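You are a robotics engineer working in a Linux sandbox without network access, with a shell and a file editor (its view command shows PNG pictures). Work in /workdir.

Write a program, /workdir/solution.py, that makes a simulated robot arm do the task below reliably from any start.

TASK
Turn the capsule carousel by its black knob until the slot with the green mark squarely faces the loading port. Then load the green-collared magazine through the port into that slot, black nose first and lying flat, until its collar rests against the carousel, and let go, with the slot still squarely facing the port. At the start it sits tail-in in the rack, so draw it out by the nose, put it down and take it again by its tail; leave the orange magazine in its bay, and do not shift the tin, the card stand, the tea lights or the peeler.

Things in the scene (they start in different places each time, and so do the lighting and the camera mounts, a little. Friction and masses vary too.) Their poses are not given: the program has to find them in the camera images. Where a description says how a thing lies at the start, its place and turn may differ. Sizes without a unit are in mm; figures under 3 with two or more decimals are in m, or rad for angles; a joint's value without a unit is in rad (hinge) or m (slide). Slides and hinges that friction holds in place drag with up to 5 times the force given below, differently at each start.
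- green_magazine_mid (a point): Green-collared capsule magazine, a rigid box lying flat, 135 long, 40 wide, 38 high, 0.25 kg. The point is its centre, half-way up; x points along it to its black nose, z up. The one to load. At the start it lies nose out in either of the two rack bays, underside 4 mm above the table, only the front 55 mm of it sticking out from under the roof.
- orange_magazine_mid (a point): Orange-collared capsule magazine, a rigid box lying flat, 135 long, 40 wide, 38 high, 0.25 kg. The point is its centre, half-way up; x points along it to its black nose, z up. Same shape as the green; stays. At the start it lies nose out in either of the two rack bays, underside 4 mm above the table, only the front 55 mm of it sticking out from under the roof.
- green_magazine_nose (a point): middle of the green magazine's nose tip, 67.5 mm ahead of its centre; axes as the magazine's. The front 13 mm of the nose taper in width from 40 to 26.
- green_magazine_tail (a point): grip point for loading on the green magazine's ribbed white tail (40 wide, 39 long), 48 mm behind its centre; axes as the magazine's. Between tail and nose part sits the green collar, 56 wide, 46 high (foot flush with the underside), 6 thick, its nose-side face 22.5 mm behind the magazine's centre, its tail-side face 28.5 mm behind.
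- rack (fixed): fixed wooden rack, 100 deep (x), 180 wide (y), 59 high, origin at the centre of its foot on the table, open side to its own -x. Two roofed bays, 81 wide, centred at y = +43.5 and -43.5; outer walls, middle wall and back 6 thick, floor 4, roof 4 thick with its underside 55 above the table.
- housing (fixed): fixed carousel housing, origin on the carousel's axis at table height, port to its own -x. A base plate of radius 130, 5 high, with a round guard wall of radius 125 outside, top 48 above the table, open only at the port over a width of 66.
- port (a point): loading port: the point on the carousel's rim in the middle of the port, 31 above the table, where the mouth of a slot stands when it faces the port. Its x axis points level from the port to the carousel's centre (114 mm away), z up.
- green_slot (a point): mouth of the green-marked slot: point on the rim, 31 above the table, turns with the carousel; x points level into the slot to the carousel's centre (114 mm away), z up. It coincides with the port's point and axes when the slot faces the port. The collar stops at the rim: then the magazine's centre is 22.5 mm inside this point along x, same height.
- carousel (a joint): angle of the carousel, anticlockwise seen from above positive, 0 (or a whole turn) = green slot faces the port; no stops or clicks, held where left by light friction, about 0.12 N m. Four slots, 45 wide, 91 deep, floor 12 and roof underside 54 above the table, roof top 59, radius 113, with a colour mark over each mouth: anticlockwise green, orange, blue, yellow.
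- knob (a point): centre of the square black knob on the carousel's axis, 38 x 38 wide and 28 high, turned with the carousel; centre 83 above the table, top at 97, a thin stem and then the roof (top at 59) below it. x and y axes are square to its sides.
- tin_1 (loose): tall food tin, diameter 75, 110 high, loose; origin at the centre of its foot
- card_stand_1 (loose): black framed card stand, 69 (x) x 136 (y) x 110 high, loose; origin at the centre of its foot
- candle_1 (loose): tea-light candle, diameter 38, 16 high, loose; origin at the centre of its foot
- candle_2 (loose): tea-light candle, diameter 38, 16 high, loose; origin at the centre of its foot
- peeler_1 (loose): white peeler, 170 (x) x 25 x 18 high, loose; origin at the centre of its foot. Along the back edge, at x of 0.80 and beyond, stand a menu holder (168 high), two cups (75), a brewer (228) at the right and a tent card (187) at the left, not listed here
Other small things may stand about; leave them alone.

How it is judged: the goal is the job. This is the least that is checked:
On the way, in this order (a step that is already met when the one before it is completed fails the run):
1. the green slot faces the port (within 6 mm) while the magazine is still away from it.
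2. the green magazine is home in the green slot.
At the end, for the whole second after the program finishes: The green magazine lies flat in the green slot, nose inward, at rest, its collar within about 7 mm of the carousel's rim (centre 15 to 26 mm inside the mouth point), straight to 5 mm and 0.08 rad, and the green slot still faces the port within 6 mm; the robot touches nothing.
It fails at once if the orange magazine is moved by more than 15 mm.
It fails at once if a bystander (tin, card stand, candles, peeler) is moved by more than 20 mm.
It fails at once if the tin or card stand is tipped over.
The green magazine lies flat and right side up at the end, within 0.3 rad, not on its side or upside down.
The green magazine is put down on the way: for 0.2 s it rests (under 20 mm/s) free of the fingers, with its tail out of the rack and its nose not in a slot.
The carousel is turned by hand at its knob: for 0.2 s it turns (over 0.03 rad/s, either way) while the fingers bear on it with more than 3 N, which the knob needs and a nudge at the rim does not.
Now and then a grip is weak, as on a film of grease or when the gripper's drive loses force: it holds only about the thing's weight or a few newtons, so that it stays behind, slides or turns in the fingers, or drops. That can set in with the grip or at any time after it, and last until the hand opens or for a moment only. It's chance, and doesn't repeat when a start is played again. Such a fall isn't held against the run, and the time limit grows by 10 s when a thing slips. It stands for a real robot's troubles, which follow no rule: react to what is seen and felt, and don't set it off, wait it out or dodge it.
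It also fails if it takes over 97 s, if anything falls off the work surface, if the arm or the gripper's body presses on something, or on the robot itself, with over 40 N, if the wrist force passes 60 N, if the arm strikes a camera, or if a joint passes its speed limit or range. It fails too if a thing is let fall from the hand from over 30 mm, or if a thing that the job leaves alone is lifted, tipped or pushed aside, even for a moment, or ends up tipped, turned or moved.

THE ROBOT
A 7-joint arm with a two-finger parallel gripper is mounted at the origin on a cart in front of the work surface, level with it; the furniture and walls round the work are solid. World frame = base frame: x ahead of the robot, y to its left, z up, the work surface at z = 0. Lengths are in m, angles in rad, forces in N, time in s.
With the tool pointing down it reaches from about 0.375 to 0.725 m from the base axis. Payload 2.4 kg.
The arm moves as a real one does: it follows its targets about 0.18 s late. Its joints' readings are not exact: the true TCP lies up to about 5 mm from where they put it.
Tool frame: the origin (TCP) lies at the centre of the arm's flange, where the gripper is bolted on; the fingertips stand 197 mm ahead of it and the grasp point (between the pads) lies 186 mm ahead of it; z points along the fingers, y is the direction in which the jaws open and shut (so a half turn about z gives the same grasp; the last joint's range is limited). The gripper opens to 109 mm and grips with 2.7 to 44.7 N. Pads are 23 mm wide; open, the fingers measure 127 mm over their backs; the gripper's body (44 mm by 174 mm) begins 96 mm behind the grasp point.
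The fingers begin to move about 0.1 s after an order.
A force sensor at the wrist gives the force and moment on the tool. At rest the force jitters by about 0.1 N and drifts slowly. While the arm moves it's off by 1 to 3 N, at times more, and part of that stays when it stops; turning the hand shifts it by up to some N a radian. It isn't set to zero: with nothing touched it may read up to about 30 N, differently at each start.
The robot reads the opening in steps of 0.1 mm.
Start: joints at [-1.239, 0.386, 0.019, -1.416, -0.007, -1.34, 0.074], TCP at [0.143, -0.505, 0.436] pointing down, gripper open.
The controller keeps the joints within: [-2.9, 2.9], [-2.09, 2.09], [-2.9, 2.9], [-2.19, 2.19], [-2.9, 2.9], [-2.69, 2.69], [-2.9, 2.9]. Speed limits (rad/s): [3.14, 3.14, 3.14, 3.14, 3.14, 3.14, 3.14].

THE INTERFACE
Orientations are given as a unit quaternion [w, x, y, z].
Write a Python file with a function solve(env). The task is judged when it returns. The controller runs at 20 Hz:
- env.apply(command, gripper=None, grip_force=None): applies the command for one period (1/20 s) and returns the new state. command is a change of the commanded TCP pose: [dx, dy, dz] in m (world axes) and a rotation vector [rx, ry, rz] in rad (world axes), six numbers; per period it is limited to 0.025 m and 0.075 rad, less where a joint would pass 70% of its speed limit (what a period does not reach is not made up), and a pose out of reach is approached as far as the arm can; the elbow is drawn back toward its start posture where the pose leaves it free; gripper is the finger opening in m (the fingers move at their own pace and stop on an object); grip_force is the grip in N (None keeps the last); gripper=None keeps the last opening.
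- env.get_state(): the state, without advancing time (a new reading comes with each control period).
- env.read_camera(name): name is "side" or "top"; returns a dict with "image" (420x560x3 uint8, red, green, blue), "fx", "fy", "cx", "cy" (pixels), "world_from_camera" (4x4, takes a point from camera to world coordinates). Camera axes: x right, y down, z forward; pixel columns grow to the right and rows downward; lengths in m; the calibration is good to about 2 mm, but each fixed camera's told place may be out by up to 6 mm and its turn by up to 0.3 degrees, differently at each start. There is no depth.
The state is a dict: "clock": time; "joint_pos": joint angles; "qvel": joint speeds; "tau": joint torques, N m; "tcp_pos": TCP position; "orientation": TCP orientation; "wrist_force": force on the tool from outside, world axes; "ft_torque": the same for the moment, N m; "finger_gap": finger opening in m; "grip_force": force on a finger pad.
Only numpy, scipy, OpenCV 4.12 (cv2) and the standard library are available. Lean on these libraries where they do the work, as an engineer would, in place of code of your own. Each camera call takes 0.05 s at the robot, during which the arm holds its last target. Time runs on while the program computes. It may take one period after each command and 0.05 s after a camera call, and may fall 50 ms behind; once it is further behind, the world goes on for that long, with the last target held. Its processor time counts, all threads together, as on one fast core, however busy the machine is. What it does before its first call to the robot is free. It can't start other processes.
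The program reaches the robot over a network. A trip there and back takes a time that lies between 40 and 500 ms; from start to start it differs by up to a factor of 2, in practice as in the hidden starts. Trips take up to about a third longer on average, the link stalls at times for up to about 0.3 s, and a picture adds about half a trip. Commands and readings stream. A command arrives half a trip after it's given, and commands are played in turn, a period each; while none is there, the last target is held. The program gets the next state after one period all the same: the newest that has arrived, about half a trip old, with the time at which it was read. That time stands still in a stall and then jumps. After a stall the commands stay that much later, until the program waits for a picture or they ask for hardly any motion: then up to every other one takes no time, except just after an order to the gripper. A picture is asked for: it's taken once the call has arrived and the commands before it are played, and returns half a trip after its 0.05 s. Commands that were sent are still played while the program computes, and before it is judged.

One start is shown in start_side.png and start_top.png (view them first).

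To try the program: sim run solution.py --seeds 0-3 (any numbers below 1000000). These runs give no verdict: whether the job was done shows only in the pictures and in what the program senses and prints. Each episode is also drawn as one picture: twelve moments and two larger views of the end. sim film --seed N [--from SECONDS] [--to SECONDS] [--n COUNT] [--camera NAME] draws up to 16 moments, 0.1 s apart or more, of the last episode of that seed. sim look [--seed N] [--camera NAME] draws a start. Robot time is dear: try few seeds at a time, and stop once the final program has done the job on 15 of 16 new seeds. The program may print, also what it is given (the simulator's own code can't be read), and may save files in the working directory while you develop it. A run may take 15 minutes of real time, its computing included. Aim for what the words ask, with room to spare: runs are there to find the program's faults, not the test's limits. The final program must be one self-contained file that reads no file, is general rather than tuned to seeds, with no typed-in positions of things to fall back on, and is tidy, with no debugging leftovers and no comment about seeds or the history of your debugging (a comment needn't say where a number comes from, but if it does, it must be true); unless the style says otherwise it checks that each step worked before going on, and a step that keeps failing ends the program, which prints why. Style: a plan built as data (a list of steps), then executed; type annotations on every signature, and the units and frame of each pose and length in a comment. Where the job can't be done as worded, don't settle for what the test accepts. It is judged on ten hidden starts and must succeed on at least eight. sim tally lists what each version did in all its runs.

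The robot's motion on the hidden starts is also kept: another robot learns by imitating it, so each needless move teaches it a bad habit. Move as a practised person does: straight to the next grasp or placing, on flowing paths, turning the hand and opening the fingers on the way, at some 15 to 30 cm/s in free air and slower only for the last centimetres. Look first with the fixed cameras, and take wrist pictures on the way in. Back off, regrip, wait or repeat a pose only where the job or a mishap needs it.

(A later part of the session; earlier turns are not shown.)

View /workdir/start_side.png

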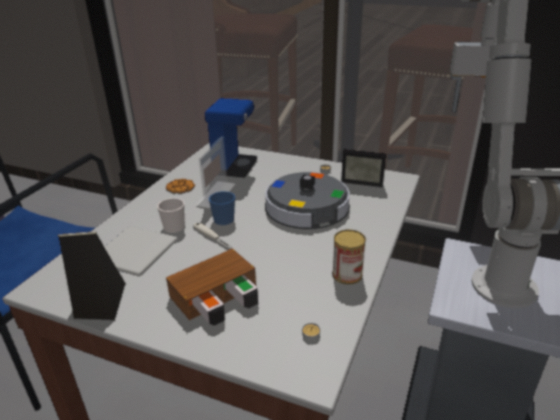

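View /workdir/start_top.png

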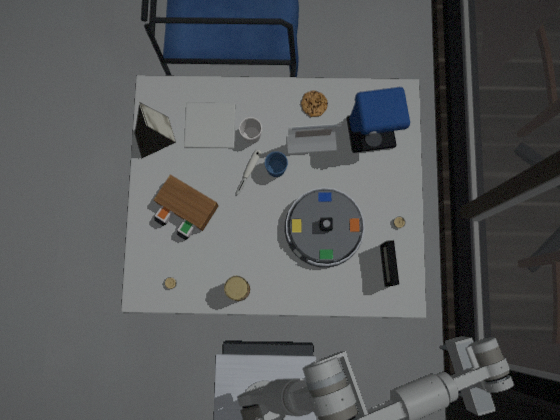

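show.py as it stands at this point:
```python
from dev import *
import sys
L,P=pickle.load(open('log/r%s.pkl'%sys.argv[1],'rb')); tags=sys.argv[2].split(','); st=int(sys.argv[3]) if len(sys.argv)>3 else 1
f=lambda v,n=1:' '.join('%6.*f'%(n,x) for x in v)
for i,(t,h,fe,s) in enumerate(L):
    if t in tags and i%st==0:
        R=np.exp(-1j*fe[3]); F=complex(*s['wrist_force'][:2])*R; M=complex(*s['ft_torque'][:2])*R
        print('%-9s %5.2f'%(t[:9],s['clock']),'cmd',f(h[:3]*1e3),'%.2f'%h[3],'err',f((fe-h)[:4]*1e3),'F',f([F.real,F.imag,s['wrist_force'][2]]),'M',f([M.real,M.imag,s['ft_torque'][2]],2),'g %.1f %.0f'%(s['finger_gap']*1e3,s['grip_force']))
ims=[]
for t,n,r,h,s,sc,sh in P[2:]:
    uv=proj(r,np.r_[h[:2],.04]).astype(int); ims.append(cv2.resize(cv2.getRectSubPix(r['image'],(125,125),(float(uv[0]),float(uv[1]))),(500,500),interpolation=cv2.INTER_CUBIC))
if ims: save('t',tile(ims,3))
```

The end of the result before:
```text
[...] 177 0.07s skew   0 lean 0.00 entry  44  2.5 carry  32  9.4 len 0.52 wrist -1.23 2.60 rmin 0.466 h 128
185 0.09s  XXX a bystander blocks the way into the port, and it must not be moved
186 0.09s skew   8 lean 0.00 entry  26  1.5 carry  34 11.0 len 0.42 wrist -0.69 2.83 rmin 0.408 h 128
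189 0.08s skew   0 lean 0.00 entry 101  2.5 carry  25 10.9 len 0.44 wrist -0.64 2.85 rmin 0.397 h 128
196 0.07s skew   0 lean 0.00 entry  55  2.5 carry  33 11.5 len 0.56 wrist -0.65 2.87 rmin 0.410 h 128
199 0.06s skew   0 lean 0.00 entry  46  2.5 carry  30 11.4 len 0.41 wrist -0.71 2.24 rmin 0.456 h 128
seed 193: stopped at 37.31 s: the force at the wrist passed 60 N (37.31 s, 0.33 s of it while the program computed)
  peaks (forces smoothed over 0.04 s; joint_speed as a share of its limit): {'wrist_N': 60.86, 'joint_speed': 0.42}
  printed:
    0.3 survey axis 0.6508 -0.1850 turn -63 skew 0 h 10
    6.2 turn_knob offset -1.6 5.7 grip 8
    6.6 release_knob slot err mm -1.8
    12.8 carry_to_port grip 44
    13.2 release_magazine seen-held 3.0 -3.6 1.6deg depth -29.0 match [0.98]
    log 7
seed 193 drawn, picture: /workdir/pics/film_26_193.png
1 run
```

```bash
cd /workdir; python3 show.py 7 grip_knob,turn_knob 2| cut -c1-15,46-;  python3 show.py 7 release_magazine 5 | cut -c10-15,32-40,60-
```

View /workdir/pics/film_26_193.png

```text
grip_knob  3.88 err   -2.5   -4.8   16.3   -5.4 F    6.4  -14.7   -8.0 M   0.30   0.31  -0.17 g 80.0 0
grip_knob  3.98 err   -2.1   -4.7    9.6   -5.5 F    7.3  -13.6   -8.2 M   0.40   0.29  -0.16 g 80.0 0
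grip_knob  4.09 err   -1.5   -2.5    4.4   -2.4 F    6.8  -13.8   -8.4 M   0.41   0.28  -0.17 g 80.0 0
grip_knob  4.19 err   -1.0   -1.2    2.5   -0.4 F    6.6  -13.6   -7.9 M   0.41   0.29  -0.18 g 72.0 0
grip_knob  4.29 err   -0.8   -0.0    1.5    1.5 F    6.4  -14.0   -7.9 M   0.41   0.29  -0.17 g 58.1 0
grip_knob  4.38 err   -1.1    1.1    0.8    3.1 F    5.8  -10.9   -8.0 M   0.96   0.46  -0.16 g 44.8 1
grip_knob  4.48 err   -1.5    5.8    0.3    2.8 F    3.8  -10.2   -5.8 M   1.18   0.83  -0.25 g 38.0 8
grip_knob  4.58 err   -1.5    5.8    0.2    3.8 F    3.2   -8.2   -6.0 M   1.37   0.89  -0.23 g 38.0 8
turn_knob  4.69 err   -1.0    4.0    0.2    4.7 F    3.2   -8.3   -6.0 M   1.24   0.94  -0.26 g 37.9 44
turn_knob  4.78 err   -0.5    1.9    0.2   19.5 F    3.4   -8.1   -5.9 M   1.24   0.93  -0.26 g 37.9 44
turn_knob  4.89 err   -0.3    1.0    0.2   62.2 F    3.7   -9.6   -5.6 M   1.28   0.91  -0.20 g 37.9 44
turn_knob  4.98 err   -0.1    0.5    0.2  133.3 F    3.8  -10.6   -4.1 M   1.58   0.99  -0.01 g 37.9 44
turn_knob  5.085 err   -0.1    0.2    0.2  218.6 F    4.0  -11.7   -1.9 M   1.85   0.94   0.03 g 37.9 44
turn_knob  5.188 err   -0.1    0.1    0.2  308.6 F    6.3  -13.1   -7.0 M   1.79   0.70   0.04 g 37.9 44
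turn_knob  5.281 err   -0.0    0.0    0.2  372.7 F    7.7  -13.7   -9.7 M   1.66   0.54   0.08 g 37.9 44
turn_knob  5.384 err   -0.0    0.0    0.2  423.1 F    8.8  -11.5  -10.5 M   1.55   0.55   0.12 g 37.9 44
turn_knob  5.488 err    0.0   -0.0    0.2  444.0 F    9.8  -11.5   -9.5 M   1.43   0.61   0.16 g 37.9 44
turn_knob  5.590 err    0.0   -0.0    0.2  445.4 F    9.7   -9.7  -10.2 M   1.27   0.66   0.20 g 37.9 44
turn_knob  5.680 err    0.1   -0.0    0.2  417.0 F    9.6   -7.8   -9.8 M   1.11   0.78   0.23 g 37.9 44
turn_knob  5.788 err    0.1   -0.0    0.2  359.0 F    9.2   -5.8  -10.0 M   0.93   0.84   0.26 g 37.9 44
turn_knob  5.882 err    0.1   -0.0    0.2  269.6 F    9.4   -4.1   -9.7 M   0.74   0.86   0.29 g 37.9 44
turn_knob  5.984 err    0.1   -0.0    0.2  189.5 F    9.7   -3.0  -11.0 M   0.63   0.86   0.29 g 37.9 44
turn_knob  6.094 err    0.1   -0.0    0.2  109.0 F    8.8   -2.1  -10.7 M   0.50   0.84   0.30 g 37.9 44
turn_knob  6.184 err    0.1   -0.0    0.2   54.1 F    8.9   -0.8  -10.0 M   0.45   0.85   0.31 g 37.9 44
 12.93.5   26.0-2.5    4.6  -20.9 F  -13.7  -10.8  -10.9 M   0.40   0.11  -0.54 g 39.8 44
```

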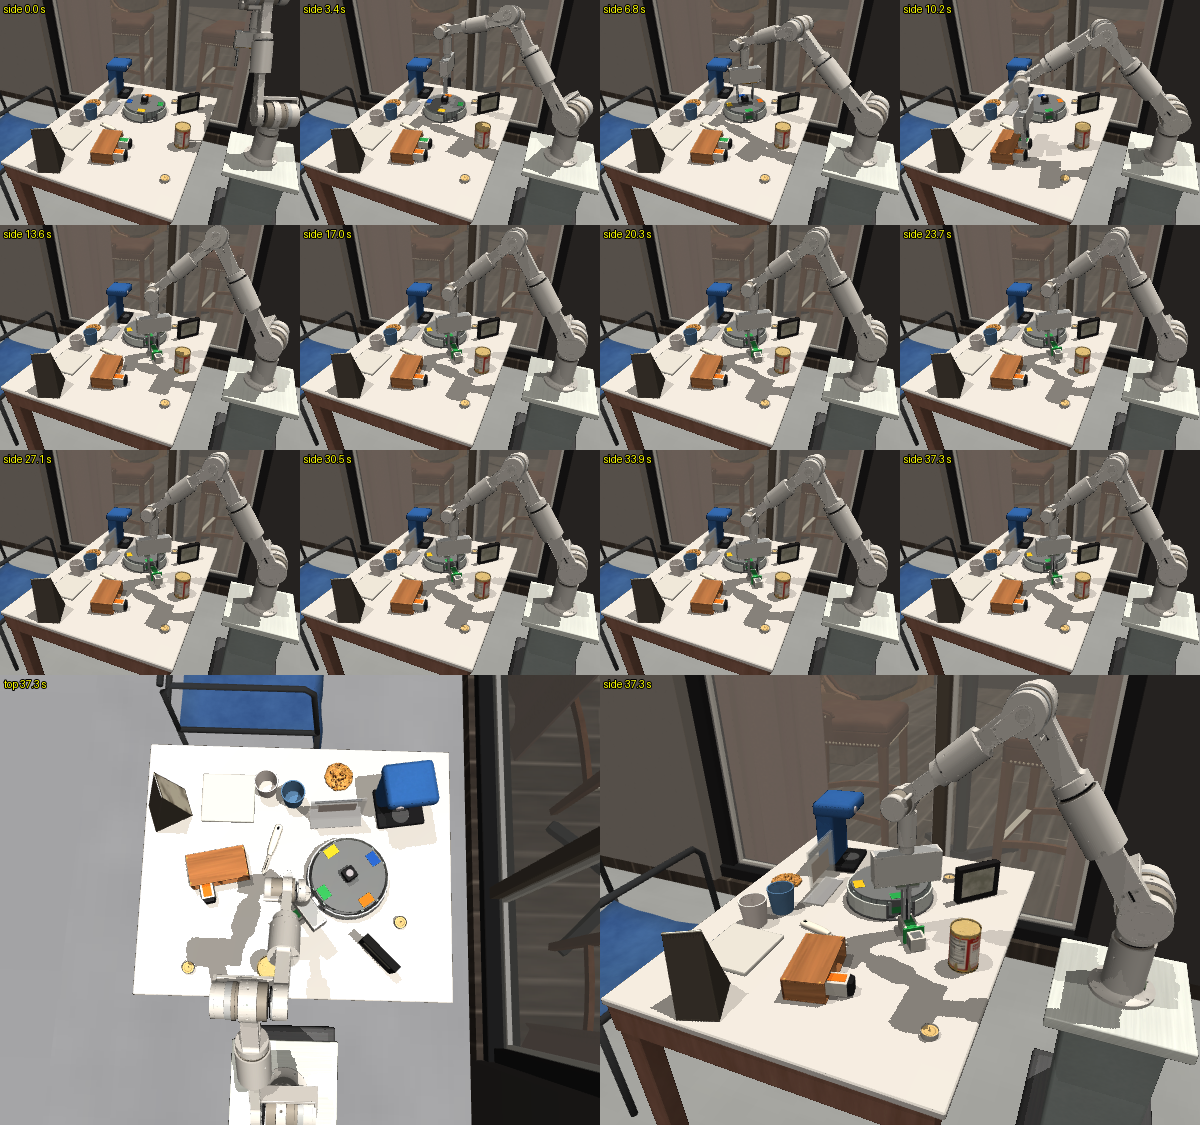

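```bash
cd /workdir; python3 show.py 7 cycles | cut -c10-16,35-41,60-67,74- | awk 'NR%8==0 || NR>395'
```

```text
 13.63   26.0  0.5     1.8 F  -13.0  -10.3   -7.2 M   0.38  -0.20  -0.52 g 39.8 44
 14.03   42.0 -0.3  -1 3.5 F  -12.9  -10.1  -10.6 M   0.36   0.06  -0.53 g 39.8 44
 14.43   48.0 -0.1   - 1.0 F  -13.6  -10.9  -10.7 M   0.36   0.07  -0.54 g 39.8 44
 14.83   48.0  1.1     2.3 F  -13.5  -10.3  -10.7 M   0.35   0.06  -0.54 g 39.8 44
 15.23   48.0 -0.2     0.7 F  -13.3  -10.6  -10.6 M   0.35   0.06  -0.54 g 39.8 44
 15.63   48.0 -0.3     0.7 F  -13.4  -10.8  -10.7 M   0.35   0.07  -0.53 g 39.8 44
 16.04   48.0 -0.3     0.8 F  -13.4  -10.7  -10.7 M   0.36   0.06  -0.54 g 39.8 44
 16.43   48.0 -0.3     0.8 F  -13.2  -10.8  -10.8 M   0.36   0.07  -0.55 g 39.8 44
 16.83   28.7 -0.3   1 0.8 F  -13.4  -11.2   -9.8 M   0.33   0.07  -0.53 g 39.8 44
 17.23   26.0 -0.3     0.7 F  -13.2  -10.7  -10.3 M   0.34   0.04  -0.54 g 40.0 16
 17.63   26.0 -0.3     1.1 F  -13.1  -10.6   -7.8 M   0.35  -0.04  -0.53 g 46.0 0
 18.03   37.6 -0.2  -1 1.4 F  -13.7  -10.9  -10.7 M   0.32   0.10  -0.54 g 39.8 44
 18.43   48.0 -0.4   - 1.1 F  -13.1  -10.9  -10.4 M   0.36   0.06  -0.54 g 39.8 44
 18.84   48.0 -0.3     0.8 F  -13.2  -10.8  -11.0 M   0.36   0.07  -0.54 g 39.8 44
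 19.23   48.0 -0.3     1.4 F  -12.9  -10.4  -10.6 M   0.35  -0.02  -0.53 g 39.8 44
 19.63   48.0 -0.3     0.4 F  -13.1  -10.6  -10.6 M   0.37   0.02  -0.53 g 39.8 44
 20.04   48.0 -0.5     0.4 F  -13.3  -11.0   -8.9 M   0.34  -0.07  -0.54 g 39.8 44
 20.43   48.0 -0.9    -0.6 F  -13.4  -11.0   -9.0 M   0.34  -0.07  -0.55 g 39.8 44
 20.83   32.0 -1.2   1-0.5 F  -13.7  -10.7   -8.4 M   0.39  -0.02  -0.53 g 39.8 44
 21.23   26.0 -0.4     1.4 F  -13.2  -10.9   -0.4 M   0.36  -0.05  -0.54 g 39.8 44
 21.64   26.0 -0.1     1.1 F  -12.9  -11.1   -7.7 M   0.35  -0.05  -0.54 g 49.4 0
 22.03   33.0 -0.2   - 0.5 F  -13.4  -11.0   -7.9 M   0.36  -0.05  -0.55 g 39.8 44
 22.43   48.0 -0.5   --0.5 F  -13.2  -10.6  -10.7 M   0.36   0.06  -0.53 g 39.8 44
 22.84   48.0 -0.3     1.1 F  -13.1  -10.6  -11.0 M   0.36   0.07  -0.53 g 39.8 44
 23.23   48.0 -0.3     0.8 F  -13.0  -10.7  -10.8 M   0.36   0.06  -0.54 g 39.8 44
 23.63   48.0 -0.3     0.7 F  -13.0  -10.7  -10.7 M   0.36   0.07  -0.52 g 39.8 44
 24.03   48.0 -0.3     0.7 F  -13.2  -10.7  -10.8 M   0.36   0.06  -0.52 g 39.8 44
 24.43   48.0 -0.3     0.7 F  -13.1  -10.7  -10.9 M   0.36   0.07  -0.54 g 39.8 44
 24.84   36.4 -0.3   1 0.7 F  -13.0  -10.7  -10.6 M   0.38   0.05  -0.53 g 39.8 44
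 25.23   26.0 -0.2     2.0 F  -13.0  -10.9  -11.1 M   0.36   0.05  -0.54 g 39.8 44
 25.63   26.0 -0.4     1.1 F  -13.2  -10.9   -7.9 M   0.36  -0.04  -0.54 g 50.0 0
 26.04   29.4 -0.3   - 0.1 F  -13.4  -11.1   -7.0 M   0.37  -0.04  -0.54 g 39.8 44
 26.43   48.0 -0.5   - 1.5 F  -13.6  -10.5  -10.8 M   0.29   0.07  -0.58 g 39.8 44
 26.83   48.0 -0.2     1.6 F  -13.1  -10.4  -10.7 M   0.36   0.06  -0.53 g 39.8 44
 27.24   48.0 -0.4     0.9 F  -12.9  -10.8  -10.8 M   0.36   0.06  -0.53 g 39.8 44
 27.63   48.0 -0.3     0.7 F  -12.9  -10.8  -10.8 M   0.35   0.07  -0.53 g 39.8 44
 28.03   48.0 -0.3     0.6 F  -12.9  -11.0  -10.7 M   0.36   0.07  -0.53 g 39.8 44
 28.44   48.0 -0.3     0.5 F  -13.0  -11.0  -10.7 M   0.36   0.06  -0.54 g 39.8 44
 28.84   41.0 -0.3     0.7 F  -12.8  -10.8  -11.0 M   0.37   0.05  -0.53 g 39.8 44
 29.24   26.0 -0.2     1.7 F  -13.0  -10.9  -11.2 M   0.36   0.06  -0.53 g 39.8 44
 29.63   26.0 -0.5     0.8 F  -13.2  -10.5   -8.2 M   0.36  -0.03  -0.54 g 49.9 0
 30.03   27.2 -0.2     0.1 F  -13.2  -10.9   -7.0 M   0.36  -0.05  -0.54 g 39.8 44
 30.43   48.0 -0.3  -1 0.4 F  -12.3  -11.2  -10.2 M   0.38   0.06  -0.54 g 39.8 44
 30.83   48.0 -0.2     1.1 F  -12.9  -10.8  -11.0 M   0.36   0.07  -0.54 g 39.8 44
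 31.23   48.0 -0.2     0.8 F  -13.0  -10.8  -10.7 M   0.36   0.07  -0.52 g 39.8 44
 31.63   48.0 -0.3     0.8 F  -13.2  -10.8  -10.9 M   0.35   0.06  -0.54 g 39.8 44
 32.03   48.0 -0.3     0.8 F  -13.2  -10.8  -10.9 M   0.36   0.06  -0.53 g 39.8 44
 32.43   48.0 -0.3     0.7 F  -13.1  -10.7  -10.5 M   0.36   0.06  -0.53 g 39.8 44
 32.83   44.6 -0.3     0.7 F  -13.4  -10.8  -10.9 M   0.35   0.06  -0.53 g 39.8 44
 33.03   28.7 -0.3   2 1.2 F  -12.8  -10.9  -10.1 M   0.36   0.04  -0.53 g 39.8 44
 33.08   26.9 -0.3   2 1.1 F  -13.1  -12.0  -10.5 M   0.34   0.06  -0.54 g 39.8 44
 33.14   26.1 -0.2   1-3.0 F  -12.6  -11.4  -10.8 M   0.36   0.06  -0.54 g 39.8 44
 33.18   26.0 -0.2   1 0.3 F  -12.6  -11.4  -10.7 M   0.37   0.06  -0.54 g 39.8 44
 33.23   26.0 -0.2   1 1.6 F  -12.9  -10.9  -11.1 M   0.35   0.05  -0.52 g 39.8 44
 33.28   26.0 -0.2     1.8 F  -13.0  -10.7  -10.9 M   0.38   0.07  -0.53 g 39.8 44
 33.33   26.0 -0.2     1.7 F  -12.7  -10.9  -10.5 M   0.36   0.06  -0.53 g 39.8 44
 33.38   26.0 -0.2     1.7 F  -12.9  -10.7  -10.9 M   0.35   0.06  -0.53 g 39.8 44
 33.43   26.0 -0.2     1.7 F  -13.2  -10.7  -10.5 M   0.37   0.05  -0.53 g 40.0 13
 33.48   26.0 -0.2     1.7 F  -13.1  -10.9   -7.7 M   0.35  -0.03  -0.53 g 43.9 0
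 33.54   26.0 -0.3     1.3 F  -13.2  -10.7   -7.8 M   0.35  -0.04  -0.52 g 48.1 0
 33.58   26.0 -0.3     1.3 F  -13.1  -10.8   -8.1 M   0.35  -0.03  -0.53 g 49.2 0
 33.63   26.0 -0.3     1.3 F  -13.0  -10.6   -7.7 M   0.35  -0.03  -0.54 g 49.8 0
 33.68   26.0 -0.3     1.3 F  -13.2  -10.6   -7.6 M   0.36  -0.03  -0.53 g 49.9 0
 33.74   26.0 -0.3     1.3 F  -13.0  -10.7   -7.9 M   0.35  -0.05  -0.53 g 50.0 0
 33.78   26.0 -0.3     1.0 F  -13.2  -10.9   -7.6 M   0.35  -0.04  -0.53 g 49.8 0
 33.84   26.0 -0.3     0.9 F  -13.0  -10.8   -7.7 M   0.36  -0.04  -0.53 g 45.0 0
 33.88   26.0 -0.3     0.7 F  -12.9  -11.5   -9.6 M   0.39  -0.16  -0.53 g 39.9 9
 33.93   26.0 -0.2    -0.2 F  -13.2  -10.8   -7.3 M   0.39  -0.02  -0.54 g 39.8 44
 33.98   26.0 -0.3    -0.3 F  -13.1  -10.7   -7.5 M   0.36  -0.06  -0.53 g 39.8 44
 34.03   26.2 -0.3    -0.3 F  -13.0  -10.9   -7.0 M   0.36  -0.06  -0.54 g 39.8 44
 34.08   27.2 -0.3    -0.3 F  -13.2  -10.8   -6.9 M   0.37  -0.04  -0.56 g 39.9 19
 34.13   29.4 -0.3   --2.4 F  -13.2  -10.8   -7.1 M   0.37  -0.04  -0.57 g 40.0 8
 34.18   33.0 -0.2   --1.9 F  -13.3  -10.8   -7.2 M   0.38  -0.02  -0.57 g 40.0 7
 34.23   37.6 -0.2  -1-1.3 F  -13.0  -10.8   -7.2 M   0.35  -0.05  -0.57 g 40.0 7
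 34.29   42.0 -0.2  -1-1.1 F  -14.1  -11.6   -9.0 M   0.18   0.02  -0.57 g 40.0 7
 34.33   45.3 -0.1  -1-0.6 F  -12.7  -11.2   -9.1 M   0.27  -0.05  -0.55 g 40.0 7
 34.38   47.1 -0.1  -1-0.2 F  -12.9  -10.4   -8.5 M   0.32  -0.03  -0.55 g 40.0 7
 34.43   47.9 -0.1  -1-0.1 F  -13.2  -10.5   -8.7 M   0.36  -0.03  -0.54 g 40.0 7
 34.48   48.0 -0.1  -1 0.2 F  -13.3  -10.3   -8.4 M   0.36  -0.03  -0.54 g 39.9 7
 34.53   48.0 -0.2   - 0.3 F  -12.8  -11.0   -7.9 M   0.36  -0.04  -0.54 g 39.9 7
 34.58   48.0 -0.2   - 0.4 F  -12.0  -10.0   -0.6 M   0.36  -0.11  -0.52 g 37.8 9
 34.64   48.0 -0.2   - 1.0 F  -13.8  -12.0   -7.7 M   0.21   0.00  -0.55 g 21.6 0
 34.68   48.0 -0.5   - 0.2 F  -13.0  -10.6   -7.8 M   0.34  -0.05  -0.54 g 10.0 0
 34.73   48.0 -0.6     3.9 F  -13.1  -10.4   -7.9 M   0.36  -0.03  -0.54 g 3.5 0
 34.78   48.0 -0.6     0.8 F  -12.7  -10.1   -7.8 M   0.38  -0.06  -0.53 g 1.2 0
 34.83   48.0 -0.5     0.4 F  -13.1  -10.7   -8.0 M   0.34  -0.04  -0.54 g 0.5 0
 34.89   48.0 -0.5     0.3 F  -13.4  -11.0   -7.7 M   0.35  -0.04  -0.53 g 0.5 0
 34.94   48.0 -0.6     0.2 F  -13.3  -10.9   -7.9 M   0.35  -0.05  -0.54 g 0.5 0
 34.99   48.0 -0.5     0.1 F  -13.3  -10.9   -7.7 M   0.36  -0.04  -0.54 g 0.5 0
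 35.03   48.0 -0.6     0.1 F  -13.3  -10.8   -7.7 M   0.36  -0.05  -0.54 g 0.5 0
 35.08   48.0 -0.6     0.1 F  -13.3  -10.8   -7.9 M   0.36  -0.04  -0.53 g 0.5 0
 35.13   48.0 -0.6     0.0 F  -13.1  -10.8   -7.6 M   0.35  -0.04  -0.53 g 0.5 0
 35.18   48.0 -0.6     0.0 F  -13.2  -10.9   -7.8 M   0.36  -0.03  -0.54 g 0.5 0
 35.24   48.0 -0.6     0.1 F  -13.3  -10.6   -7.9 M   0.36  -0.04  -0.53 g 0.5 0
 35.28   48.0 -0.6     0.1 F  -13.3  -10.7   -7.9 M   0.36  -0.03  -0.54 g 0.5 0
 35.33   48.0 -0.6     0.2 F  -13.0  -10.6   -8.0 M   0.36  -0.04  -0.54 g 0.5 0
 35.38   48.0 -0.6     0.2 F  -13.2  -10.9   -7.9 M   0.35  -0.04  -0.54 g 0.5 0
 35.43   48.0 -0.5     0.4 F  -13.2  -10.9   -7.8 M   0.36  -0.03  -0.54 g 0.5 0
 35.49   48.0 -0.4     0.5 F  -13.2  -11.0   -7.5 M   0.35  -0.04  -0.53 g 0.5 0
 35.53   48.0 -0.4     0.6 F  -13.3  -10.7   -7.8 M   0.35  -0.05  -0.53 g 0.5 0
 35.58   48.0 -0.3     0.6 F  -13.1  -10.9   -7.9 M   0.36  -0.03  -0.53 g 0.5 0
 35.63   48.0 -0.3     0.7 F  -13.2  -11.0   -8.0 M   0.35  -0.04  -0.54 g 0.5 0
 35.68   48.0 -0.3     0.7 F  -13.3  -10.9   -7.9 M   0.35  -0.04  -0.53 g 0.5 0
 35.73   48.0 -0.3     0.7 F  -13.3  -10.8   -7.8 M   0.36  -0.04  -0.53 g 0.5 0
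 35.79   48.0 -0.3     0.7 F  -13.3  -10.6   -7.7 M   0.35  -0.04  -0.54 g 0.5 0
 35.83   48.0 -0.3     0.8 F  -13.2  -11.0   -7.8 M   0.35  -0.04  -0.53 g 0.5 0
 35.88   48.0 -0.3     0.8 F  -13.1  -10.9   -8.0 M   0.35  -0.04  -0.53 g 0.5 0
 35.93   48.0 -0.3     0.8 F  -13.1  -10.9   -7.8 M   0.35  -0.04  -0.54 g 0.5 0
 35.98   48.0 -0.3     0.8 F  -13.3  -10.8   -8.1 M   0.35  -0.05  -0.54 g 0.5 0
 36.03   48.0 -0.2     0.8 F  -13.3  -10.9   -7.7 M   0.35  -0.05  -0.54 g 0.5 0
 36.09   48.0 -0.2     0.8 F  -13.4  -10.8   -7.8 M   0.35  -0.03  -0.54 g 0.5 0
 36.13   48.0 -0.2     0.8 F  -13.3  -10.8   -7.9 M   0.35  -0.04  -0.54 g 0.5 0
 36.18   48.0 -0.2     0.8 F  -13.2  -10.7   -7.8 M   0.36  -0.04  -0.53 g 0.5 0
 36.24   48.0 -0.2     0.9 F  -13.2  -10.9   -8.0 M   0.35  -0.05  -0.54 g 0.5 0
 36.28   48.0 -0.2     0.9 F  -13.4  -10.8   -8.0 M   0.35  -0.03  -0.54 g 0.5 0
 36.33   48.0 -0.2     0.9 F  -13.4  -10.6   -7.9 M   0.35  -0.04  -0.54 g 0.5 0
 36.38   48.0 -0.2     0.9 F  -13.2  -10.9   -7.9 M   0.35  -0.04  -0.54 g 0.5 0
 36.44   48.0 -0.2     0.9 F  -13.2  -10.9   -7.9 M   0.35  -0.04  -0.53 g 0.5 0
 36.48   48.0 -0.2     0.9 F  -13.1  -10.9   -7.9 M   0.36  -0.04  -0.54 g 0.5 0
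 36.53   48.0 -0.2     0.9 F  -13.1  -10.8   -7.7 M   0.35  -0.04  -0.53 g 0.5 0
 36.58   48.0 -0.2     0.9 F  -13.2  -10.9   -7.9 M   0.36  -0.03  -0.54 g 0.5 0
 36.64   48.0 -0.2     0.9 F  -13.4  -10.6   -7.9 M   0.36  -0.05  -0.54 g 0.5 0
 36.69   48.0 -0.2     0.9 F  -13.5  -10.8   -7.9 M   0.36  -0.04  -0.53 g 0.5 0
 36.73   48.0 -0.2     0.9 F  -13.2  -10.8   -7.9 M   0.35  -0.04  -0.54 g 0.5 0
 36.78   47.8 -0.2     0.9 F  -13.2  -10.7   -7.9 M   0.35  -0.04  -0.54 g 0.5 0
 36.83   46.8 -0.2     0.9 F  -13.4  -10.7   -7.7 M   0.36  -0.04  -0.54 g 0.5 0
 36.88   44.6 -0.2     0.9 F  -13.1  -10.8   -7.7 M   0.36  -0.04  -0.53 g 0.5 0
 36.93   41.0 -0.2     0.9 F  -13.3  -10.8   -7.9 M   0.34  -0.04  -0.53 g 0.5 0
 36.99   36.4 -0.2   1 0.9 F  -13.3  -11.0   -7.7 M   0.35  -0.04  -0.54 g 0.5 0
 37.03   32.0 -0.2   1 0.9 F  -13.4  -10.9   -7.3 M   0.37  -0.04  -0.54 g 0.5 0
 37.08   28.7 -0.2   2 1.0 F  -13.3  -11.3   -7.4 M   0.35  -0.03  -0.53 g 0.5 0
 37.13   26.9 -0.2   2 1.0 F  -10.1   -8.7   17.5 M   0.84  -0.83  -0.55 g 0.5 12
 37.18   26.1 -0.2   2 0.5 F   -5.1   -5.5   36.6 M   1.45  -1.87  -0.59 g 0.5 22
 37.23   26.0 -0.2   2 1.1 F   -1.2   -3.9   41.1 M   1.78  -2.83  -0.54 g 0.5 25
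```

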